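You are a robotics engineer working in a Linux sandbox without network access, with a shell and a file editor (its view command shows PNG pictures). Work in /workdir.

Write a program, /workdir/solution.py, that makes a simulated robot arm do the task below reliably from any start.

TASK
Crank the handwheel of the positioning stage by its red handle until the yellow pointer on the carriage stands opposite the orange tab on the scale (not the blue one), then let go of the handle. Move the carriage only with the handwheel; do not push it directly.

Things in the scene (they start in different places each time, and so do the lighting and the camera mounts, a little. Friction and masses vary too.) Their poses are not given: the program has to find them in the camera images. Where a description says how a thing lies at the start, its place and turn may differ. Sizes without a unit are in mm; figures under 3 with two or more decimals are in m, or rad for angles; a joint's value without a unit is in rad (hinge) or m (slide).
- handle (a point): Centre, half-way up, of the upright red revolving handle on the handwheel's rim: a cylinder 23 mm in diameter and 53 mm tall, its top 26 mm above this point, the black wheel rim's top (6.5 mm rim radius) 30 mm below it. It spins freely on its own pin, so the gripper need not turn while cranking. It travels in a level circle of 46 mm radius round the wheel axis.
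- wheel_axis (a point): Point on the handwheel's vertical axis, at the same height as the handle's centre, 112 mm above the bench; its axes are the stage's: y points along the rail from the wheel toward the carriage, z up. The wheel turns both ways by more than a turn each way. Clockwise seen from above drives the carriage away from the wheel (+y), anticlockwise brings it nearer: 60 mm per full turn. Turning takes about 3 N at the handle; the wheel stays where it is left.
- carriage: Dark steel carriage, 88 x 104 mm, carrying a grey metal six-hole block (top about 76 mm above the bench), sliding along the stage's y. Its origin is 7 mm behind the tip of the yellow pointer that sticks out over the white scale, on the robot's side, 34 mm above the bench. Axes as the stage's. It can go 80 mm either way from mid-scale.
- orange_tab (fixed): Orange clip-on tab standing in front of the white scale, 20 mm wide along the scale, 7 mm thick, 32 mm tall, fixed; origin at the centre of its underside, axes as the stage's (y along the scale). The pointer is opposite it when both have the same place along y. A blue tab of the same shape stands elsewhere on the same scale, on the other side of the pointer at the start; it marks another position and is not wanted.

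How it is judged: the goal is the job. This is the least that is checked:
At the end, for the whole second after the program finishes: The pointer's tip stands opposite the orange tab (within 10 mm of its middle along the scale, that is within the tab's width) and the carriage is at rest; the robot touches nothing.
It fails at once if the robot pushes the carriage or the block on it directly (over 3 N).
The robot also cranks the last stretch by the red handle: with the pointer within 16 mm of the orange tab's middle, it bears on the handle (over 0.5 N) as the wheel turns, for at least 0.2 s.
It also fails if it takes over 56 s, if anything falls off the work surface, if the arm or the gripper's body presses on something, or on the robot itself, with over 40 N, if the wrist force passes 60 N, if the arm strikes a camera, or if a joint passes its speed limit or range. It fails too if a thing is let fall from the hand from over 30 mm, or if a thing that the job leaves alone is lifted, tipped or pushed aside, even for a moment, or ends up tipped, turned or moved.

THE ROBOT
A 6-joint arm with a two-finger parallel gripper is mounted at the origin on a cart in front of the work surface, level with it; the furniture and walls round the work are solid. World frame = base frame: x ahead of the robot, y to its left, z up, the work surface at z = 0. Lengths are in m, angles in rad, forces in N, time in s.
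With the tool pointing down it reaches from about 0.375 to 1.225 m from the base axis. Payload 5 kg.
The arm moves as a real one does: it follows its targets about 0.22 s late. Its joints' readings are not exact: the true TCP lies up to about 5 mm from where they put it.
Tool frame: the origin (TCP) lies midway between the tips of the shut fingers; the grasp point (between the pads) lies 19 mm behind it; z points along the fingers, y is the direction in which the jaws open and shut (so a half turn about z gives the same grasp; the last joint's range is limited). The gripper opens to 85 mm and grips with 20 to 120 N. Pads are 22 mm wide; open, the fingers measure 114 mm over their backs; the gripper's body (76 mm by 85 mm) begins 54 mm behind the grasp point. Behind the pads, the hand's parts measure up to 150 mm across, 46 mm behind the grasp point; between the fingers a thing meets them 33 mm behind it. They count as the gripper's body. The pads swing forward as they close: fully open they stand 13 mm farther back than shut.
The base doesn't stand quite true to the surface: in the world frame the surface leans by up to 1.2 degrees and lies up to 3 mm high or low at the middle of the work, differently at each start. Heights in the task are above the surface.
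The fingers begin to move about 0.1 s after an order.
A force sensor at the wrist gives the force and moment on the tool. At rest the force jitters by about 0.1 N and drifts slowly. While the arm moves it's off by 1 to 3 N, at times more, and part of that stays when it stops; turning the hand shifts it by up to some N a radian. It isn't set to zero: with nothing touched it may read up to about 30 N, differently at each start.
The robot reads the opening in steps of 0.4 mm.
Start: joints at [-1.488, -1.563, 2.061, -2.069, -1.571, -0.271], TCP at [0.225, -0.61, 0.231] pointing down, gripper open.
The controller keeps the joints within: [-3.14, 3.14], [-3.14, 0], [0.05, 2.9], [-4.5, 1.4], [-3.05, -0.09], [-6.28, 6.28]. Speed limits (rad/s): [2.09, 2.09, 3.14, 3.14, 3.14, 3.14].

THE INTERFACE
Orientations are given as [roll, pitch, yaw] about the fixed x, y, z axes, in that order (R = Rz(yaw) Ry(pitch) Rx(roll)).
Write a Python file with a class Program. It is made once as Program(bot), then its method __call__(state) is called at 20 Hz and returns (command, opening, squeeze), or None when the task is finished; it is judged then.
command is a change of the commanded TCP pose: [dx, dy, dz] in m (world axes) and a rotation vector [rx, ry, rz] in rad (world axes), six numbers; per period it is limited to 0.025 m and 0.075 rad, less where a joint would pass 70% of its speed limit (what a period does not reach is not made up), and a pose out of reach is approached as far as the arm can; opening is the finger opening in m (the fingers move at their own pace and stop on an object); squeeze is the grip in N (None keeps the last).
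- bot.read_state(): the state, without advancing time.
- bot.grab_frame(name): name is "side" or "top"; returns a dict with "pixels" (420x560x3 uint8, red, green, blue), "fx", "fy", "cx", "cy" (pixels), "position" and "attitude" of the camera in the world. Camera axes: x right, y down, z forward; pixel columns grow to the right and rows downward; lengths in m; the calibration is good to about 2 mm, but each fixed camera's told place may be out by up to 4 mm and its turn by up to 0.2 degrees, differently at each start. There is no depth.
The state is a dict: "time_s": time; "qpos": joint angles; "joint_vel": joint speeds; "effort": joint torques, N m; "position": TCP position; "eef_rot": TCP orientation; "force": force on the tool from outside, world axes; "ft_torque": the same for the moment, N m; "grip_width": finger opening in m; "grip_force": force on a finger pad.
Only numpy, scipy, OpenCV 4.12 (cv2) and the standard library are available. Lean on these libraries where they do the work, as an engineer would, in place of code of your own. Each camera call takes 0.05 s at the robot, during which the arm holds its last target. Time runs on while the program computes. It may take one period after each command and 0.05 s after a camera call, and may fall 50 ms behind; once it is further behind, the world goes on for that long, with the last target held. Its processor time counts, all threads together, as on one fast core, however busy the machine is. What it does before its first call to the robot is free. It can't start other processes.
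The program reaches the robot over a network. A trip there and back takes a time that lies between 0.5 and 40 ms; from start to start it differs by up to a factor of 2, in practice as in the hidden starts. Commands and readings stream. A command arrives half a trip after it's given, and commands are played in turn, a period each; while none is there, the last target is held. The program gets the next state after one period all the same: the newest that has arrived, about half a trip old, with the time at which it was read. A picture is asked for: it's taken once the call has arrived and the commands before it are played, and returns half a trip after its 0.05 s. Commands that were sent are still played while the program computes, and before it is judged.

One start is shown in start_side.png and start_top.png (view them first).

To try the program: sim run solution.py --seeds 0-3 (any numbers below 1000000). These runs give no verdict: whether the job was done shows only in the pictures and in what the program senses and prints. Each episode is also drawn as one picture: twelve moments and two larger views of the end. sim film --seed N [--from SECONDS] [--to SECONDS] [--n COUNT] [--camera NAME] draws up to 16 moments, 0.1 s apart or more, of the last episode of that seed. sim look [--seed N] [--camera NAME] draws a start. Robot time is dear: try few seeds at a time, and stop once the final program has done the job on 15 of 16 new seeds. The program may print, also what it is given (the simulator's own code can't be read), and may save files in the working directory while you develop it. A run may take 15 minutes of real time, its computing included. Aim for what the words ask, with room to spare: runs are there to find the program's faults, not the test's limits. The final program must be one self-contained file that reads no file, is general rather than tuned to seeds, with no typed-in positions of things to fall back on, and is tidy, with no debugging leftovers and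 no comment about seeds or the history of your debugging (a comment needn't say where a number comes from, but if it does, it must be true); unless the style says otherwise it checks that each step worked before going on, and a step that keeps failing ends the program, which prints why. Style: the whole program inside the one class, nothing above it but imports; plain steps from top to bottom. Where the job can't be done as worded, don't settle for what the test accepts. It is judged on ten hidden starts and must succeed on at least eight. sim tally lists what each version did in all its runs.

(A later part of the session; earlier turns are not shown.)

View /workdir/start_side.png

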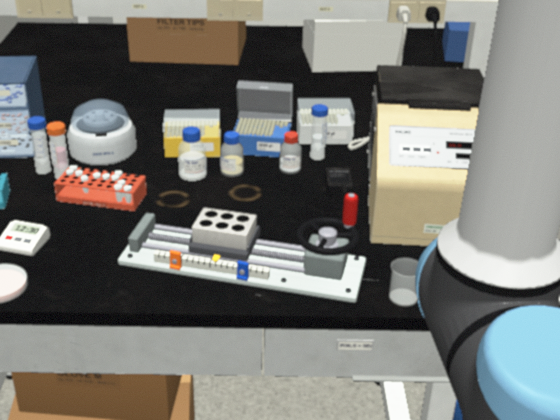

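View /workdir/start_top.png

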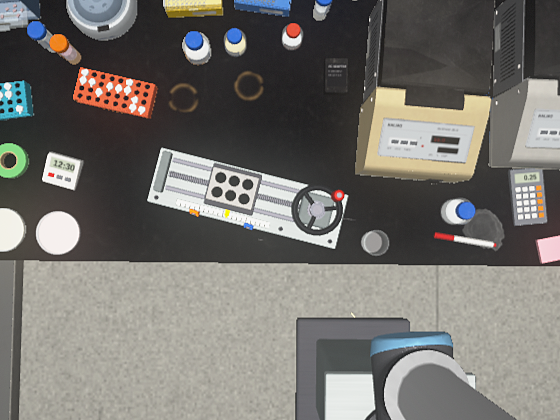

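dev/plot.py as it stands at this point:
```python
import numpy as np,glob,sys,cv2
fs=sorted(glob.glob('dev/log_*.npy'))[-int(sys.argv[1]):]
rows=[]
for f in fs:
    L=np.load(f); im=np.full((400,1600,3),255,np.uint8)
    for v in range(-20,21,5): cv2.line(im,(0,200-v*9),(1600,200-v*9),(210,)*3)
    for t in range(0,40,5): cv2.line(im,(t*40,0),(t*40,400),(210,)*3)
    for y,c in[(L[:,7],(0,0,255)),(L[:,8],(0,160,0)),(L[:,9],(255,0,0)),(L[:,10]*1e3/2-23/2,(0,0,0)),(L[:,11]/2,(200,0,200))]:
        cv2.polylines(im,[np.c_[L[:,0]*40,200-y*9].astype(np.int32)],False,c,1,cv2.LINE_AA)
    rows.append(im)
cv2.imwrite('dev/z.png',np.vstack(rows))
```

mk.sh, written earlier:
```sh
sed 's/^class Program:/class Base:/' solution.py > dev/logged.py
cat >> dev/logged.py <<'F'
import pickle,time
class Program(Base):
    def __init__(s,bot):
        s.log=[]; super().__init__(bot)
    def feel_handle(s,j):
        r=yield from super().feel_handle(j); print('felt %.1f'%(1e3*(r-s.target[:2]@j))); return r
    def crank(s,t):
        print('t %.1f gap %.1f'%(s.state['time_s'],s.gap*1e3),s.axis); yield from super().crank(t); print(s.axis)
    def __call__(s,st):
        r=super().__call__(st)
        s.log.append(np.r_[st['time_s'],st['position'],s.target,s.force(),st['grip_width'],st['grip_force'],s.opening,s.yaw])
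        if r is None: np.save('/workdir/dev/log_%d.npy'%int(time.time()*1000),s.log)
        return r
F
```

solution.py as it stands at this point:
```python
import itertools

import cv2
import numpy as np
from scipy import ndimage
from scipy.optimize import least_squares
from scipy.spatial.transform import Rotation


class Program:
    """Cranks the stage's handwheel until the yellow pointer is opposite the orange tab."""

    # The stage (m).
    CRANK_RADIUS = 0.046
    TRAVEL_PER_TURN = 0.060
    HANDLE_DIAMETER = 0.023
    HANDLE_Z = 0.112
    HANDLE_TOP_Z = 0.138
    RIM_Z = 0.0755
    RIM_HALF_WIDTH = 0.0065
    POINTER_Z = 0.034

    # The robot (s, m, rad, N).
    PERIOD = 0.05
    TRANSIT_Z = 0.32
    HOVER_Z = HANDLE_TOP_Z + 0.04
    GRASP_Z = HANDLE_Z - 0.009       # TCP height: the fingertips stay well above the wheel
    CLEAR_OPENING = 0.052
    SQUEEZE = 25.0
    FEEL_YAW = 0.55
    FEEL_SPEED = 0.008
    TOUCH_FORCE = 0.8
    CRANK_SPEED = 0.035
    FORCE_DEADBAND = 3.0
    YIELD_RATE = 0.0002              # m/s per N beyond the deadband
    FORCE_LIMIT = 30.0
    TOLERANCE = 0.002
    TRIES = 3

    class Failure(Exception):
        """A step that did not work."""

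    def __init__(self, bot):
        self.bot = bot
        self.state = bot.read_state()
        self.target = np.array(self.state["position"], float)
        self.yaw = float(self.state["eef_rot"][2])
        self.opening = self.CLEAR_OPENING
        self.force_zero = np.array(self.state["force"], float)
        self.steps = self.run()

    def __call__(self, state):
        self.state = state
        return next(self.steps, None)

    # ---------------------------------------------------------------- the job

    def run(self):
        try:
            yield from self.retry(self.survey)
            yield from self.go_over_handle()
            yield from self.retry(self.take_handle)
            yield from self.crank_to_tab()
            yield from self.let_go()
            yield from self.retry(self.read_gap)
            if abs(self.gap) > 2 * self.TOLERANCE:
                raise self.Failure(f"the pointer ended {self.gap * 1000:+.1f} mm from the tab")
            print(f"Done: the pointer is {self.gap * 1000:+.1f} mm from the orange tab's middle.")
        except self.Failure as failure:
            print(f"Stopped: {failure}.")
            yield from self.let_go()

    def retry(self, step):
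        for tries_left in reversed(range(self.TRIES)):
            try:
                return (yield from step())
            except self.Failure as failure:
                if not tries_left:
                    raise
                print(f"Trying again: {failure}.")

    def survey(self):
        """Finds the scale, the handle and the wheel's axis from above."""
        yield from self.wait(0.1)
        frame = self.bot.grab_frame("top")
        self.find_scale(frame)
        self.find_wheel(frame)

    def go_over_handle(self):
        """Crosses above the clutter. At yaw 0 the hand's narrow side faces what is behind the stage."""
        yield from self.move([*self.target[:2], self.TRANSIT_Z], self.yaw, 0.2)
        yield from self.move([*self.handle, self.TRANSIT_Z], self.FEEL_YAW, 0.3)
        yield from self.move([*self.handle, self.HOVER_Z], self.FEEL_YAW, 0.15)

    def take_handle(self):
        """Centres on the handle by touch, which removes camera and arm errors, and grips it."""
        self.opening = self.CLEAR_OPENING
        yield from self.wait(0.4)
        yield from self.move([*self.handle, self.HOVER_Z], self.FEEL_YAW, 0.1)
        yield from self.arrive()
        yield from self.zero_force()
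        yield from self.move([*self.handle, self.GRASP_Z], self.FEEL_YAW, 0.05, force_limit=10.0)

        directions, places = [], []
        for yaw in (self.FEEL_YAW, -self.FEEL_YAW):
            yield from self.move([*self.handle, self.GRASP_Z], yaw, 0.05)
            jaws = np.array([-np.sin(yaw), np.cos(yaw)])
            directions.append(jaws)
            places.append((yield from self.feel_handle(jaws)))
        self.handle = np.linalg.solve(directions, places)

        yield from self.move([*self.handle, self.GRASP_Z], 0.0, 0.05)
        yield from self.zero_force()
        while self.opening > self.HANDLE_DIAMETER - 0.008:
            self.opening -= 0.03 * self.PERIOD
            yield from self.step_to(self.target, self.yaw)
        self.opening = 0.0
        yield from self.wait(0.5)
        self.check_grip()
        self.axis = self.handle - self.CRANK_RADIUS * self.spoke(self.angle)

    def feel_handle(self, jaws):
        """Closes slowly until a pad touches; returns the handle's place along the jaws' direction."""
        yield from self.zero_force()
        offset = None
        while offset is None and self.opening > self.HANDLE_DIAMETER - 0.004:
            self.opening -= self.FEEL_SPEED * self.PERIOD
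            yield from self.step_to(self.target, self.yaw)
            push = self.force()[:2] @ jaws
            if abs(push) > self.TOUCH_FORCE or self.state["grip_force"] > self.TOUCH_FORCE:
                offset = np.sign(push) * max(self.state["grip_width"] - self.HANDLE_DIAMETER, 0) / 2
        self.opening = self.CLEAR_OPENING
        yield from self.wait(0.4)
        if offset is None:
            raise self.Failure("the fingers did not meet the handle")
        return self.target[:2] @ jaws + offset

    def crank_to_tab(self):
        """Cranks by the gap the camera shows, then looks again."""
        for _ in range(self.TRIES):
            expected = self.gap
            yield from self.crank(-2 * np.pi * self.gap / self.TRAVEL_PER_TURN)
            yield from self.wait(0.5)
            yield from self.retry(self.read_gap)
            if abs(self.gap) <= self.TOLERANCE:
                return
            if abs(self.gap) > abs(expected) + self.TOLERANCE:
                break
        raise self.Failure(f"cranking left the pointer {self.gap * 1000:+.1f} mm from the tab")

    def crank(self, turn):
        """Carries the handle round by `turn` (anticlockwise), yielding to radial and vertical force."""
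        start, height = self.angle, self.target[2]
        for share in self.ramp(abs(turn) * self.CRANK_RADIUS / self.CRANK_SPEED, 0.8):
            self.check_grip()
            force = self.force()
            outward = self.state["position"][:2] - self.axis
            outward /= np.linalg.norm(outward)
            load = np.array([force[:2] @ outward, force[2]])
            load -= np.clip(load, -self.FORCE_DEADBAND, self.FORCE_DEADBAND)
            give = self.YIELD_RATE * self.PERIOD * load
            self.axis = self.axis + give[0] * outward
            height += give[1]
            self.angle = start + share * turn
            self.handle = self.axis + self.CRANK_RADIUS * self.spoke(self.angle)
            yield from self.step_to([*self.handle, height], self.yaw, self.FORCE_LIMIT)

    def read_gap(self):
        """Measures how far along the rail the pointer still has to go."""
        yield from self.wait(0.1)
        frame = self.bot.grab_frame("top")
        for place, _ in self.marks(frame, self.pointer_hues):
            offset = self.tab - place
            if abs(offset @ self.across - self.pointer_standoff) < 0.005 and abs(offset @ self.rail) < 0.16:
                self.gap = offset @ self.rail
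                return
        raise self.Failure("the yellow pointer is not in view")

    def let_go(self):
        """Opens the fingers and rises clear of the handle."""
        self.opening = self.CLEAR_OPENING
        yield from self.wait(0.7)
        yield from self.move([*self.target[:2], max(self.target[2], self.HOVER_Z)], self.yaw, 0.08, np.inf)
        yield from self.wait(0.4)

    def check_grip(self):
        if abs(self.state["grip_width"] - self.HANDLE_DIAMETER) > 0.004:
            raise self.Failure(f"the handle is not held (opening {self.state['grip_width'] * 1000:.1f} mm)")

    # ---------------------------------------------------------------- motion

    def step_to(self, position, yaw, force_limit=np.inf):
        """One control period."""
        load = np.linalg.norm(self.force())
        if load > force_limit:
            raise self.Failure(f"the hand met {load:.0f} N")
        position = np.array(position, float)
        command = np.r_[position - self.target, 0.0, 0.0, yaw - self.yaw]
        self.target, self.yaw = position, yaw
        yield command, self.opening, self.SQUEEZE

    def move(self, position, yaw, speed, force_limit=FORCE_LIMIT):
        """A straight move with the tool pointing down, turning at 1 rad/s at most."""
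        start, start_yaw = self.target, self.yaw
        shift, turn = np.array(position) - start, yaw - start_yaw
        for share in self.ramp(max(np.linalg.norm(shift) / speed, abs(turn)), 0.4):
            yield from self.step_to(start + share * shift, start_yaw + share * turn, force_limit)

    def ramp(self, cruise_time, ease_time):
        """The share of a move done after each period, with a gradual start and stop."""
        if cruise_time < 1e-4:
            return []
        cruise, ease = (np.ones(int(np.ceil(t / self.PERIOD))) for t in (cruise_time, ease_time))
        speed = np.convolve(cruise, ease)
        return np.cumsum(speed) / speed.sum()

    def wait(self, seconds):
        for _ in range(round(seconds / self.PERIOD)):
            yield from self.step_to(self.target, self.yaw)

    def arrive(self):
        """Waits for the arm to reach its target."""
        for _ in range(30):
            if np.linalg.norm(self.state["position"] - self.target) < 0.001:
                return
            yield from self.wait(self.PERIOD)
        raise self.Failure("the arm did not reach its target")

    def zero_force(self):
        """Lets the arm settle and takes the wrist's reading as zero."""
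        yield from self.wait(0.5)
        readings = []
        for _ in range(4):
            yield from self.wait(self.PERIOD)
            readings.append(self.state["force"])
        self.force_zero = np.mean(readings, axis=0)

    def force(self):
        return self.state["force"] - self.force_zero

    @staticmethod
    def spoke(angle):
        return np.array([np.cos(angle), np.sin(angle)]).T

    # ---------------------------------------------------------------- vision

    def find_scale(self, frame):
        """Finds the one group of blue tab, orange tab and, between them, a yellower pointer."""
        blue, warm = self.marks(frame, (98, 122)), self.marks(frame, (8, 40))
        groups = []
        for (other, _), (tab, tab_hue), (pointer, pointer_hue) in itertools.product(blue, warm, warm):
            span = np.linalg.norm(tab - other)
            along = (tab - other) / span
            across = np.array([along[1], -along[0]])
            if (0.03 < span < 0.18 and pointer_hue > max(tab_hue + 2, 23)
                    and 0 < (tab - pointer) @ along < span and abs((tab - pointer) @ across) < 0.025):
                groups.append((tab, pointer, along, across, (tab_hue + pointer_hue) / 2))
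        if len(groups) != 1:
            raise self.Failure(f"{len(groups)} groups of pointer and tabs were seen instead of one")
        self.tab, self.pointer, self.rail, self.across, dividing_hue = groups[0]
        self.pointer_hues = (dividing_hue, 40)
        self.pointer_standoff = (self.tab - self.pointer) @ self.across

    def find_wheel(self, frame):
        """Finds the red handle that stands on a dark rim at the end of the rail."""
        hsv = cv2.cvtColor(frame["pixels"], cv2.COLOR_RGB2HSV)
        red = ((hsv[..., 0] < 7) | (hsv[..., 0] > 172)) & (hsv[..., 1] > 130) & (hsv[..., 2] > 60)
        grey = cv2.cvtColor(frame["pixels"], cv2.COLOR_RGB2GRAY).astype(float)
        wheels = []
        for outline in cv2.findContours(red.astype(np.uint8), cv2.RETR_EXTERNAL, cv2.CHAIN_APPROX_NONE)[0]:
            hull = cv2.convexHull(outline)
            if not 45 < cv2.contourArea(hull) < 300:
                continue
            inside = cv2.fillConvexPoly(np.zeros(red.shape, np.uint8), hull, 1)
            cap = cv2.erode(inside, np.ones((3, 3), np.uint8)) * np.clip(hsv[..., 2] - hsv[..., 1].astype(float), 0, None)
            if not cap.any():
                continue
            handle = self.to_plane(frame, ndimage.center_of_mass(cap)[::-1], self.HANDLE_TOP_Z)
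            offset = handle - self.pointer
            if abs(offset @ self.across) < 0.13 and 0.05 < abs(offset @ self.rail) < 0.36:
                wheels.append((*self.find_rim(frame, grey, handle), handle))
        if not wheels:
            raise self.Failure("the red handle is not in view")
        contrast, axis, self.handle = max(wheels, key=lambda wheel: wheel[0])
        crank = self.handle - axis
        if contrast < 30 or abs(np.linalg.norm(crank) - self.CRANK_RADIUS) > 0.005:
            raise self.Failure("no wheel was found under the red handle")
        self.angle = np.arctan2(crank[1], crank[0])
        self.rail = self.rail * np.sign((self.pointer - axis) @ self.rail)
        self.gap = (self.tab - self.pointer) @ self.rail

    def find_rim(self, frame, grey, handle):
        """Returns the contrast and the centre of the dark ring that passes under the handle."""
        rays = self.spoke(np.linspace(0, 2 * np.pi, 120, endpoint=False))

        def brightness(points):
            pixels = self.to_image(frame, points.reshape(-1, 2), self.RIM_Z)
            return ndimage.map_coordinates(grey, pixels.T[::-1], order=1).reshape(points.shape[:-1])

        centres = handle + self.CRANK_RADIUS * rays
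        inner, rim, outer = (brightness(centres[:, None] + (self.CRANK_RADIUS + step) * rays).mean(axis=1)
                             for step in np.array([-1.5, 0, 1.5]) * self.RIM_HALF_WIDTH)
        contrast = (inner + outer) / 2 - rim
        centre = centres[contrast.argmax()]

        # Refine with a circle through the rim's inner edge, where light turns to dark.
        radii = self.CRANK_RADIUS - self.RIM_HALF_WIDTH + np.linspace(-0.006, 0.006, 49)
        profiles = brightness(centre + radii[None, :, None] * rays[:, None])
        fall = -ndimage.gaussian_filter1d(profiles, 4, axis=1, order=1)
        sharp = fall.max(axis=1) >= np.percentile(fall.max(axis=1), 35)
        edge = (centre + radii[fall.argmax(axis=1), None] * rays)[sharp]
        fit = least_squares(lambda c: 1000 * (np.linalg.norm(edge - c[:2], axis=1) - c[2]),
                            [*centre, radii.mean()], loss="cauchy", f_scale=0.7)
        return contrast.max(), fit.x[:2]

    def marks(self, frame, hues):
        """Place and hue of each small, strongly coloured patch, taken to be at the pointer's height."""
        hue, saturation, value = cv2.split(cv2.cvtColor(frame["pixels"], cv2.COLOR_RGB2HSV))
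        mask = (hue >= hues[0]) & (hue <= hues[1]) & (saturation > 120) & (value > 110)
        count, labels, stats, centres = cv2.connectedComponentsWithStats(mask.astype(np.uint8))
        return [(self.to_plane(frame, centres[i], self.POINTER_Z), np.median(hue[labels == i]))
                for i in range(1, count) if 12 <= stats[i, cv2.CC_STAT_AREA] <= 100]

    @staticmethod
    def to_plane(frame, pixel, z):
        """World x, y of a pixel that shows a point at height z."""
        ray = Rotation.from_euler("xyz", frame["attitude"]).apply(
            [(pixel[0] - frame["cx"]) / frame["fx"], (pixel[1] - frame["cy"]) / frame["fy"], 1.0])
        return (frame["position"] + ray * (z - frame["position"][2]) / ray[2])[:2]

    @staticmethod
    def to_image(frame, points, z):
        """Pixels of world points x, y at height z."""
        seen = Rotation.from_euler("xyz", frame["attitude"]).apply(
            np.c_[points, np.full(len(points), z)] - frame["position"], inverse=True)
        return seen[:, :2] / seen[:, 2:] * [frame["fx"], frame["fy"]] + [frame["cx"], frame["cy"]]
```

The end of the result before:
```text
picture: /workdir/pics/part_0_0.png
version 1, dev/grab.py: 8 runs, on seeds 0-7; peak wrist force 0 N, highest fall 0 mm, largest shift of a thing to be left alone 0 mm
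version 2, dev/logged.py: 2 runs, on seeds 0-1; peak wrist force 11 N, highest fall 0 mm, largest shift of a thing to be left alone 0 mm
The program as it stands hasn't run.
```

```bash
cd /workdir; python3 - <<'E'
s=open('solution.py').read()
def between(a,b,new):
    global s
    i=s.index(a); j=s.index(b,i); s=s[:i]+new+s[j:]
between('    def run(self):','    def retry(','''    def run(self):
        try:
            yield from self.retry(self.survey)
            yield from self.go_over_handle()
            yield from self.retry(self.centre_on_handle)
            for attempt in range(self.CRANKINGS):
                if attempt:
                    print(f"Correcting: the pointer is {self.gap * 1000:+.1f} mm from the tab.")
                    yield from self.go_over_handle()
                    yield from self.lower_round_handle(0.0)
                yield from self.retry(self.grip_handle)
                yield from self.crank(-2 * np.pi * self.gap / self.TRAVEL_PER_TURN)
                yield from self.let_go()
                yield from self.stand_aside()
                yield from self.retry(self.read_gap)
                if abs(self.gap) <= self.TOLERANCE:
                    print(f"Done: the pointer is {self.gap * 1000:+.1f} mm from the orange tab's middle.")
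                    return
            raise self.Failure(f"cranking left the pointer {self.gap * 1000:+.1f} mm from the tab")
        except self.Failure as failure:
            print(f"Stopped: {failure}.")
            yield from self.let_go()
            yield from self.wait(0.4)

''')
between('    def go_over_handle(','    def feel_handle(','''    def go_over_handle(self):
        """Crosses above the clutter. At yaw 0 the hand's narrow side faces what is behind the stage."""
        yield from self.move([*self.target[:2], self.TRANSIT_Z], self.yaw, 0.25)
        yield from self.move([*self.handle, self.TRANSIT_Z], 0.0, 0.4)

    def lower_round_handle(self, yaw):
        """Brings the open fingers down on either side of the handle."""
        yield from self.move([*self.handle, self.HOVER_Z], yaw, 0.2, np.inf)
        yield from self.arrive()
        yield from self.zero_force()
        yield from self.move([*self.handle, self.GRASP_Z], yaw, 0.06, force_limit=10.0)

    def centre_on_handle(self):
        """Feels for the handle from two directions, which removes the camera's and the arm's errors."""
        yield from self.lower_round_handle(self.FEEL_YAW)
        directions, places = [], []
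        for yaw in (self.FEEL_YAW, -self.FEEL_YAW):
            yield from self.move([*self.handle, self.GRASP_Z], yaw, 0.05)
            jaws = np.array([-np.sin(yaw), np.cos(yaw)])
            directions.append(jaws)
            places.append((yield from self.feel_handle(jaws)))
            self.handle = self.handle + np.linalg.pinv(directions) @ (places - np.dot(directions, self.handle))
        yield from self.move([*self.handle, self.GRASP_Z], 0.0, 0.05)

''')
between('    def crank_to_tab(','    def crank(','''    def grip_handle(self):
        self.opening = self.CLEAR_OPENING
        yield from self.zero_force()
        while self.opening > self.HANDLE_DIAMETER - 0.008:
            self.opening -= 0.05 * self.PERIOD
            yield from self.wait(self.PERIOD)
        self.opening = 0.0
        yield from self.wait(0.4)
        self.check_grip()

''')
s=s.replace('''        start, height = self.angle, self.target[2]
''','''        start, height = self.angle, self.target[2]
        axis = self.handle - self.CRANK_RADIUS * self.spoke(start)
''').replace('self.axis','axis')
s=s.replace('''self.yaw, self.FORCE_LIMIT)

    def read_gap''','''self.yaw, self.FORCE_LIMIT)
        yield from self.wait(0.5)
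        self.check_grip()

    def let_go(self):
        """Opens the fingers and rises clear of the handle."""
        self.opening = self.CLEAR_OPENING
        yield from self.wait(0.5)
        if self.state["grip_width"] < self.CLEAR_OPENING - 0.005:
            yield from self.wait(1.0)
        yield from self.move([*self.target[:2], self.TRANSIT_Z], self.yaw, 0.2, np.inf)

    def stand_aside(self):
        """Takes the wrist out of the top camera's view of the scale."""
        yield from self.move(self.target - 0.1 * np.r_[self.rail, 0.0], self.yaw, 0.25)
        yield from self.arrive()

    def read_gap''')
i=s.rindex('    def let_go('); j=s.index('    def check_grip('); s=s[:i]+s[j:]
s=s.replace('''            yield from self.step_to(self.target, self.yaw)
            push''','''            yield from self.wait(self.PERIOD)
            push''')
s=s.replace('CLEAR_OPENING = 0.052','CLEAR_OPENING = 0.056').replace('FEEL_SPEED = 0.008','FEEL_SPEED = 0.010').replace('CRANK_SPEED = 0.035','CRANK_SPEED = 0.042').replace('TOLERANCE = 0.002','TOLERANCE = 0.003').replace('    TRIES = 3\n','    TRIES = 3\n    CRANKINGS = 2                    # the main one and one correction\n')
open('solution.py','w').write(s)
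E
sed -i 's/,s.axis); yield from super().crank(t); print(s.axis)/); yield from super().crank(t*(.85 if SHORT and abs(t)>2.5 else 1))/; s/^import pickle,time/import pickle,time\nSHORT=True/' dev/mk.sh; sh dev/mk.sh; sim run dev/logged.py --seeds 0,6; python3 dev/plot.py 2
```

```text
seed 0: ran (44.59 s)
  peaks (forces smoothed over 0.04 s; joint_speed as a share of its limit): {'wrist_N': 12.59, 'joint_speed': 0.43}
  printed:
    felt -1.0
    felt -3.5
    t 19.4 gap 73.7
    Correcting: the pointer is +11.0 mm from the tab.
    t 37.5 gap 11.0
    Done: the pointer is +0.1 mm from the orange tab's middle.
seed 6: ran (43.36 s)
  peaks (forces smoothed over 0.04 s; joint_speed as a share of its limit): {'wrist_N': 11.87, 'joint_speed': 0.52}
  printed:
    felt -2.1
    felt -0.5
    t 20.1 gap -57.2
    Correcting: the pointer is -8.6 mm from the tab.
    t 36.6 gap -8.6
    Done: the pointer is -0.2 mm from the orange tab's middle.
seed 0 drawn, picture: /workdir/pics/film_12_0.png
seed 6 drawn, picture: /workdir/pics/film_12_6.png
2 run
```

```bash
cd /workdir; sim run solution.py --seeds 100-107; sed -n 40,185p solution.py
```

```text
seed 100: ran (31.31 s)
  peaks (forces smoothed over 0.04 s; joint_speed as a share of its limit): {'wrist_N': 10.09, 'joint_speed': 0.53}
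  printed:
    Done: the pointer is -0.2 mm from the orange tab's middle.
seed 101: ran (31.62 s)
  peaks (forces smoothed over 0.04 s; joint_speed as a share of its limit): {'wrist_N': 9.58, 'joint_speed': 0.49}
  printed:
    Done: the pointer is +0.5 mm from the orange tab's middle.
seed 102: ran (29.26 s)
  peaks (forces smoothed over 0.04 s; joint_speed as a share of its limit): {'wrist_N': 11.01, 'joint_speed': 0.5}
  printed:
    Done: the pointer is +0.1 mm from the orange tab's middle.
seed 103: ran (32.06 s)
  peaks (forces smoothed over 0.04 s; joint_speed as a share of its limit): {'wrist_N': 8.83, 'joint_speed': 0.48}
  printed:
    Done: the pointer is -0.2 mm from the orange tab's middle.
seed 104: ran (30.86 s)
  peaks (forces smoothed over 0.04 s; joint_speed as a share of its limit): {'wrist_N': 12.03, 'joint_speed': 0.51}
  printed:
    Done: the pointer is -0.3 mm from the orange tab's middle.
seed 105: ran (29.57 s)
  peaks (forces smoothed over 0.04 s; joint_speed as a share of its limit): {'wrist_N': 11.2, 'joint_speed': 0.47}
  printed:
    Done: the pointer is +0.0 mm from the orange tab's middle.
seed 106: ran (32.42 s)
  peaks (forces smoothed over 0.04 s; joint_speed as a share of its limit): {'wrist_N': 9.47, 'joint_speed': 0.42}
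  printed:
    Done: the pointer is -0.0 mm from the orange tab's middle.
seed 107: ran (33.36 s)
  peaks (forces smoothed over 0.04 s; joint_speed as a share of its limit): {'wrist_N': 10.82, 'joint_speed': 0.44}
  printed:
    Done: the pointer is +0.7 mm from the orange tab's middle.
seed 100 drawn, picture: /workdir/pics/film_20_100.png
seed 101 drawn, picture: /workdir/pics/film_20_101.png
seed 102 drawn, picture: /workdir/pics/film_20_102.png
seed 103 drawn, picture: /workdir/pics/film_20_103.png
seed 104 drawn, picture: /workdir/pics/film_20_104.png
seed 105 drawn, picture: /workdir/pics/film_20_105.png
seed 106 drawn, picture: /workdir/pics/film_20_106.png
seed 107 drawn, picture: /workdir/pics/film_20_107.png
8 run

    class Failure(Exception):
        """A step that did not work."""

    def __init__(self, bot):
        self.bot = bot
        self.state = bot.read_state()
        self.target = np.array(self.state["position"], float)
        self.yaw = float(self.state["eef_rot"][2])
        self.opening = self.CLEAR_OPENING
        self.force_zero = np.array(self.state["force"], float)
        self.steps = self.run()

    def __call__(self, state):
        self.state = state
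        return next(self.steps, None)

    # ---------------------------------------------------------------- the job

    def run(self):
        try:
            yield from self.retry(self.survey)
            yield from self.go_over_handle()
            yield from self.retry(self.centre_on_handle)
            for attempt in range(self.CRANKINGS):
                if attempt:
                    print(f"Correcting: the pointer is {self.gap * 1000:+.1f} mm from the tab.")
                    yield from self.go_over_handle()
                    yield from self.lower_round_handle(0.0)
                yield from self.retry(self.grip_handle)
                yield from self.crank(-2 * np.pi * self.gap / self.TRAVEL_PER_TURN)
                yield from self.let_go()
                yield from self.stand_aside()
                yield from self.retry(self.read_gap)
                if abs(self.gap) <= self.TOLERANCE:
                    print(f"Done: the pointer is {self.gap * 1000:+.1f} mm from the orange tab's middle.")
                    return
            raise self.Failure(f"cranking left the pointer {self.gap * 1000:+.1f} mm from the tab")
        except self.Failure as failure:
            print(f"Stopped: {failure}.")
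            yield from self.let_go()
            yield from self.wait(0.4)

    def retry(self, step):
        for tries_left in reversed(range(self.TRIES)):
            try:
                return (yield from step())
            except self.Failure as failure:
                if not tries_left:
                    raise
                print(f"Trying again: {failure}.")

    def survey(self):
        """Finds the scale, the handle and the wheel's axis from above."""
        yield from self.wait(0.1)
        frame = self.bot.grab_frame("top")
        self.find_scale(frame)
        self.find_wheel(frame)

    def go_over_handle(self):
        """Crosses above the clutter. At yaw 0 the hand's narrow side faces what is behind the stage."""
        yield from self.move([*self.target[:2], self.TRANSIT_Z], self.yaw, 0.25)
        yield from self.move([*self.handle, self.TRANSIT_Z], 0.0, 0.4)

    def lower_round_handle(self, yaw):
        """Brings the open fingers down on either side of the handle."""
        yield from self.move([*self.handle, self.HOVER_Z], yaw, 0.2, np.inf)
        yield from self.arrive()
        yield from self.zero_force()
        yield from self.move([*self.handle, self.GRASP_Z], yaw, 0.06, force_limit=10.0)

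    def centre_on_handle(self):
        """Feels for the handle from two directions, which removes the camera's and the arm's errors."""
        yield from self.lower_round_handle(self.FEEL_YAW)
        directions, places = [], []
        for yaw in (self.FEEL_YAW, -self.FEEL_YAW):
            yield from self.move([*self.handle, self.GRASP_Z], yaw, 0.05)
            jaws = np.array([-np.sin(yaw), np.cos(yaw)])
            directions.append(jaws)
            places.append((yield from self.feel_handle(jaws)))
            self.handle = self.handle + np.linalg.pinv(directions) @ (places - np.dot(directions, self.handle))
        yield from self.move([*self.handle, self.GRASP_Z], 0.0, 0.05)

    def feel_handle(self, jaws):
        """Closes slowly until a pad touches; returns the handle's place along the jaws' direction."""
        yield from self.zero_force()
        offset = None
        while offset is None and self.opening > self.HANDLE_DIAMETER - 0.004:
            self.opening -= self.FEEL_SPEED * self.PERIOD
            yield from self.wait(self.PERIOD)
            push = self.force()[:2] @ jaws
            if abs(push) > self.TOUCH_FORCE or self.state["grip_force"] > self.TOUCH_FORCE:
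                offset = np.sign(push) * max(self.state["grip_width"] - self.HANDLE_DIAMETER, 0) / 2
        self.opening = self.CLEAR_OPENING
        yield from self.wait(0.4)
        if offset is None:
            raise self.Failure("the fingers did not meet the handle")
        return self.target[:2] @ jaws + offset

    def grip_handle(self):
        self.opening = self.CLEAR_OPENING
        yield from self.zero_force()
        while self.opening > self.HANDLE_DIAMETER - 0.008:
            self.opening -= 0.05 * self.PERIOD
            yield from self.wait(self.PERIOD)
        self.opening = 0.0
        yield from self.wait(0.4)
        self.check_grip()

    def crank(self, turn):
        """Carries the handle round by `turn` (anticlockwise), yielding to radial and vertical force."""
        start, height = self.angle, self.target[2]
        axis = self.handle - self.CRANK_RADIUS * self.spoke(start)
        for share in self.ramp(abs(turn) * self.CRANK_RADIUS / self.CRANK_SPEED, 0.8):
            self.check_grip()
            force = self.force()
            outward = self.state["position"][:2] - axis
            outward /= np.linalg.norm(outward)
            load = np.array([force[:2] @ outward, force[2]])
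            load -= np.clip(load, -self.FORCE_DEADBAND, self.FORCE_DEADBAND)
            give = self.YIELD_RATE * self.PERIOD * load
            axis = axis + give[0] * outward
            height += give[1]
            self.angle = start + share * turn
            self.handle = axis + self.CRANK_RADIUS * self.spoke(self.angle)
            yield from self.step_to([*self.handle, height], self.yaw, self.FORCE_LIMIT)
        yield from self.wait(0.5)
        self.check_grip()

    def let_go(self):
        """Opens the fingers and rises clear of the handle."""
        self.opening = self.CLEAR_OPENING
        yield from self.wait(0.5)
        if self.state["grip_width"] < self.CLEAR_OPENING - 0.005:
            yield from self.wait(1.0)
        yield from self.move([*self.target[:2], self.TRANSIT_Z], self.yaw, 0.2, np.inf)

    def stand_aside(self):
        """Takes the wrist out of the top camera's view of the scale."""
        yield from self.move(self.target - 0.1 * np.r_[self.rail, 0.0], self.yaw, 0.25)
        yield from self.arrive()

    def read_gap(self):
        """Measures how far along the rail the pointer still has to go."""
        yield from self.wait(0.1)
        frame = self.bot.grab_frame("top")
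```

```bash
cd /workdir; sim run solution.py --seeds 108-115 | grep -v drawn; sim tally; python3 - <<'E'
import cv2,glob,numpy as np
fs=sorted(glob.glob('pics/film_*_1[01][0-9].png'),key=lambda f:f[-7:])
o=[]
for f in fs:
    im=cv2.resize(cv2.imread(f)[820:990,130:470],None,fx=1.5,fy=1.5,interpolation=cv2.INTER_CUBIC)
    cv2.putText(im,f[-7:-4],(5,20),0,.7,(0,255,0),2); o.append(im)
cv2.imwrite('dev/z.png',np.vstack([np.hstack(o[i:i+4]) for i in range(0,16,4)]))
E
```

View /workdir/dev/z.png

```text
seed 108: ran (33.51 s)
  peaks (forces smoothed over 0.04 s; joint_speed as a share of its limit): {'wrist_N': 9.83, 'joint_speed': 0.49}
  printed:
    Done: the pointer is -0.6 mm from the orange tab's middle.
seed 109: ran (17.02 s)
  peaks (forces smoothed over 0.04 s; joint_speed as a share of its limit): {'wrist_N': 26.03, 'joint_speed': 0.41}
  printed:
    Trying again: the hand met 24 N.
    Trying again: the hand met 24 N.
    Stopped: the hand met 24 N.
seed 110: ran (29.47 s)
  peaks (forces smoothed over 0.04 s; joint_speed as a share of its limit): {'wrist_N': 7.93, 'joint_speed': 0.48}
  printed:
    Done: the pointer is +0.0 mm from the orange tab's middle.
seed 111: ran (33.08 s)
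  peaks (forces smoothed over 0.04 s; joint_speed as a share of its limit): {'wrist_N': 10.64, 'joint_speed': 0.51}
  printed:
    Done: the pointer is +0.2 mm from the orange tab's middle.
seed 112: ran (30.92 s)
  peaks (forces smoothed over 0.04 s; joint_speed as a share of its limit): {'wrist_N': 10.25, 'joint_speed': 0.52}
  printed:
    Done: the pointer is -0.6 mm from the orange tab's middle.
seed 113: ran (31.82 s)
  peaks (forces smoothed over 0.04 s; joint_speed as a share of its limit): {'wrist_N': 10.52, 'joint_speed': 0.47}
  printed:
    Done: the pointer is +0.4 mm from the orange tab's middle.
seed 114: ran (29.52 s)
  peaks (forces smoothed over 0.04 s; joint_speed as a share of its limit): {'wrist_N': 11.31, 'joint_speed': 0.43}
  printed:
    Done: the pointer is -0.2 mm from the orange tab's middle.
seed 115: ran (31.62 s)
  peaks (forces smoothed over 0.04 s; joint_speed as a share of its limit): {'wrist_N': 10.8, 'joint_speed': 0.44}
  printed:
    Done: the pointer is +0.6 mm from the orange tab's middle.
8 run
version 1, dev/grab.py: 8 runs, on seeds 0-7; peak wrist force 0 N, highest fall 0 mm, largest shift of a thing to be left alone 0 mm
version 2, dev/logged.py: 2 runs, on seeds 0-1; peak wrist force 11 N, highest fall 0 mm, largest shift of a thing to be left alone 0 mm
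version 3, dev/logged.py: 2 runs, on seeds 0,6; peak wrist force 13 N, highest fall 0 mm, largest shift of a thing to be left alone 0 mm
version 4, solution.py as it stands: 16 runs, on seeds 100-115; peak wrist force 26 N, highest fall 0 mm, largest shift of a thing to be left alone 0 mm
```

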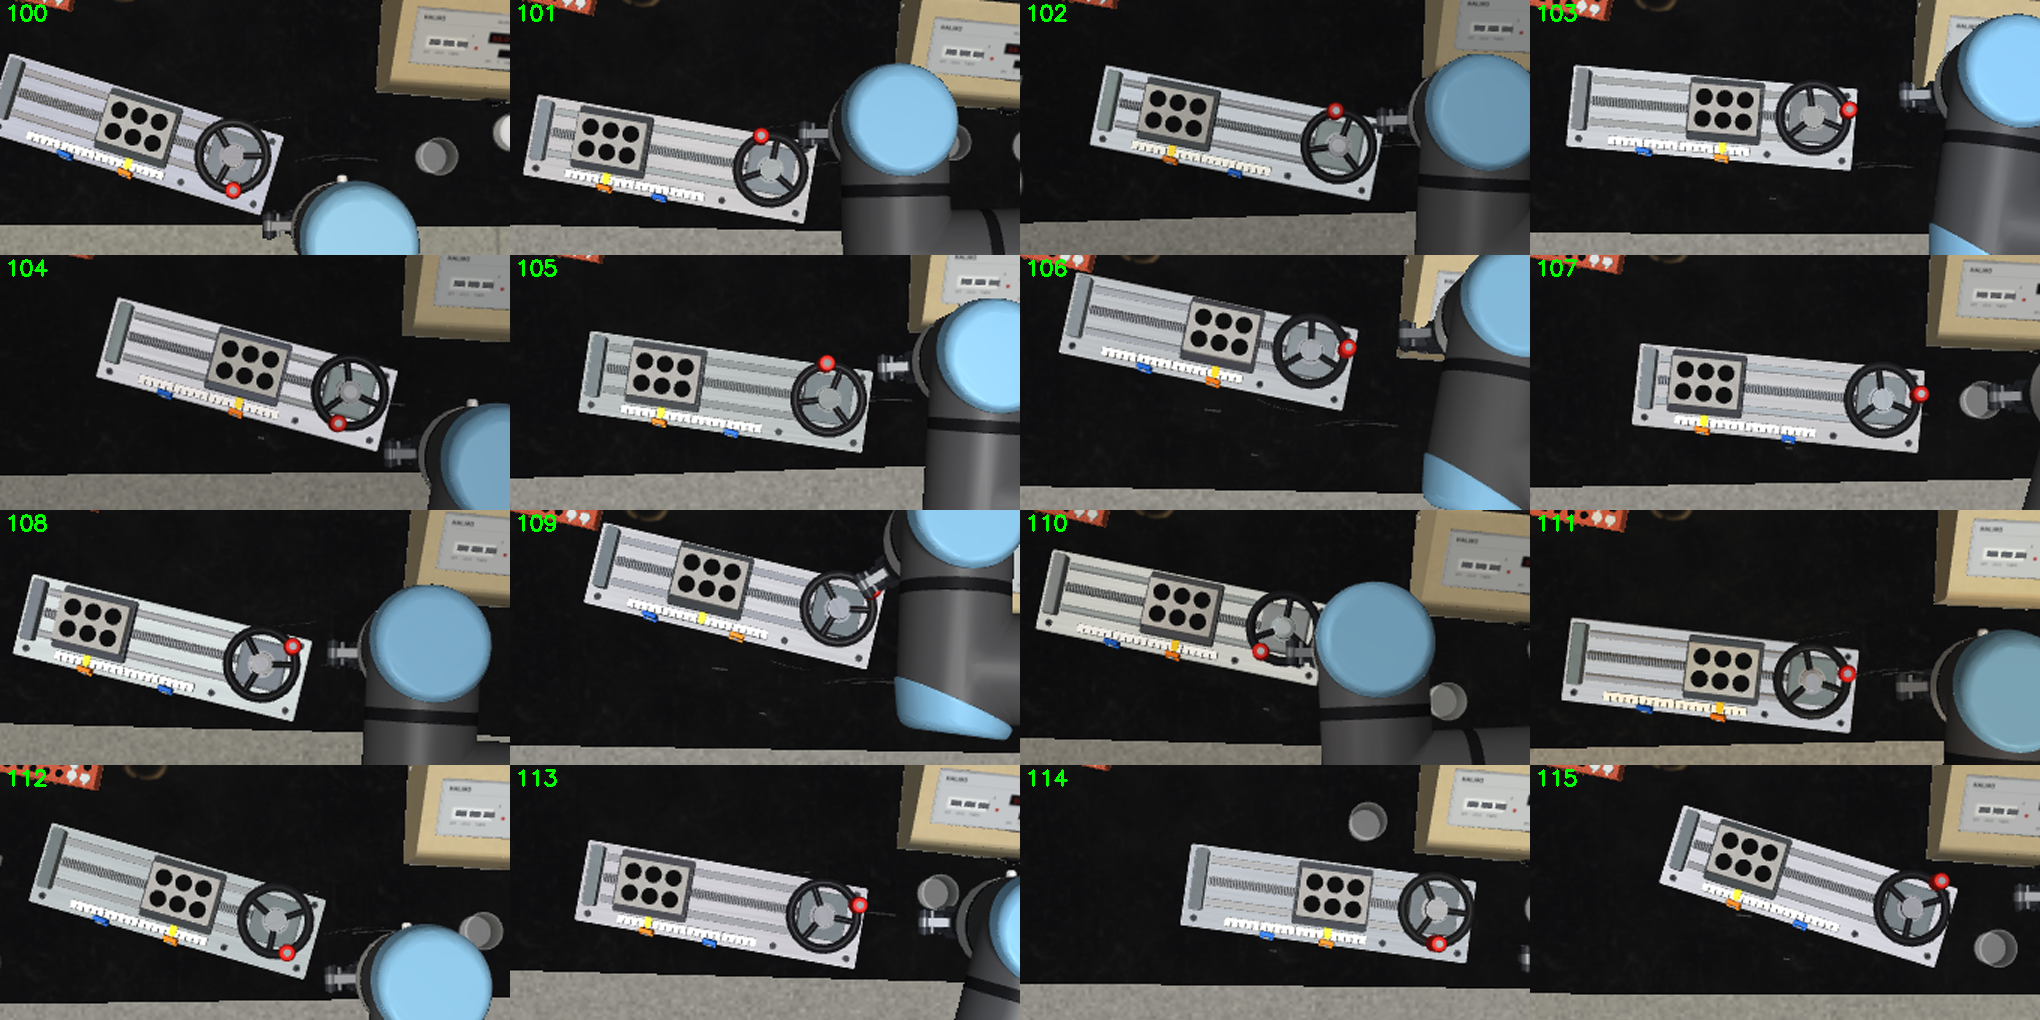

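```bash
cd /workdir; ls pics/*_109.png; cp pics/film_*_109.png dev/a.png; sim film --seed 109 --from 0 --to 9 --n 4 --camera top; cp pics/part_109* dev/b.png; sim look --seed 109 --camera top
```

View /workdir/dev/a.png

View /workdir/dev/b.png

```text
pics/film_28_109.png
picture: /workdir/pics/part_1_109.png
picture: /workdir/pics/look_3.png
cp: cannot stat 'pics/part_109*': No such file or directory
```

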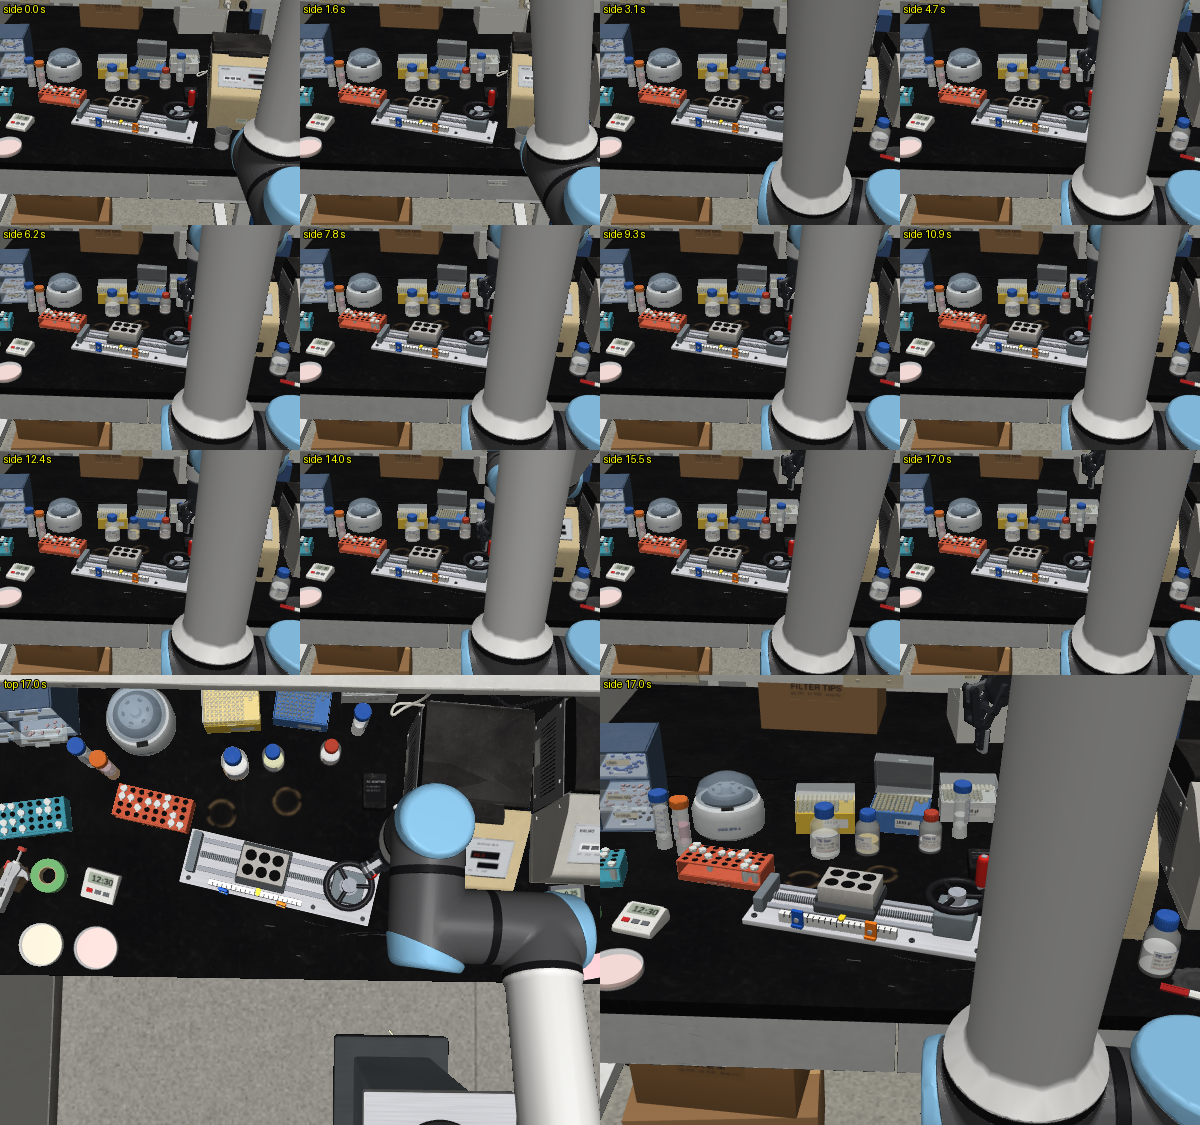

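```text
The path /workdir/dev/b.png does not exist. Please provide a valid path.
```

View /workdir/pics/look_3.png

```bash
cd /workdir; sim film --seed 109 --from 6.3 --to 8.1 --n 12 --camera side
```

View /workdir/pics/part_2_109.png

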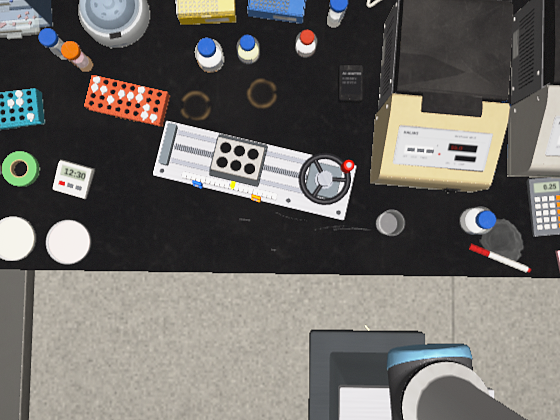

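```text
picture: /workdir/pics/part_2_109.png
```

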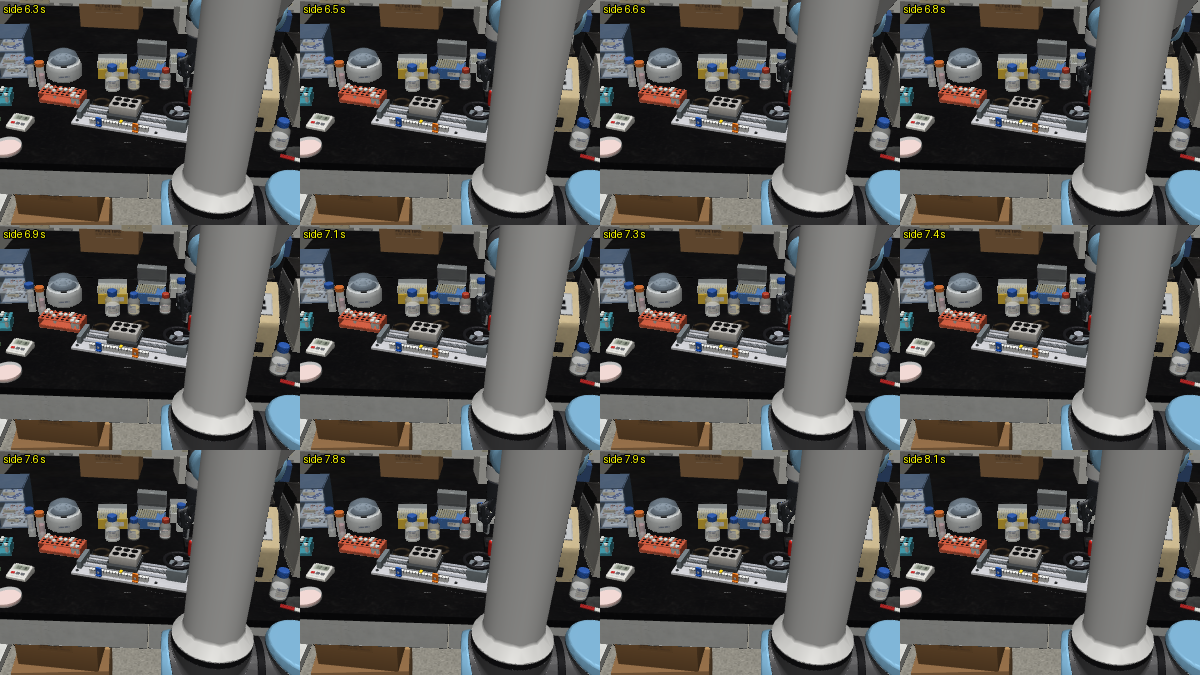

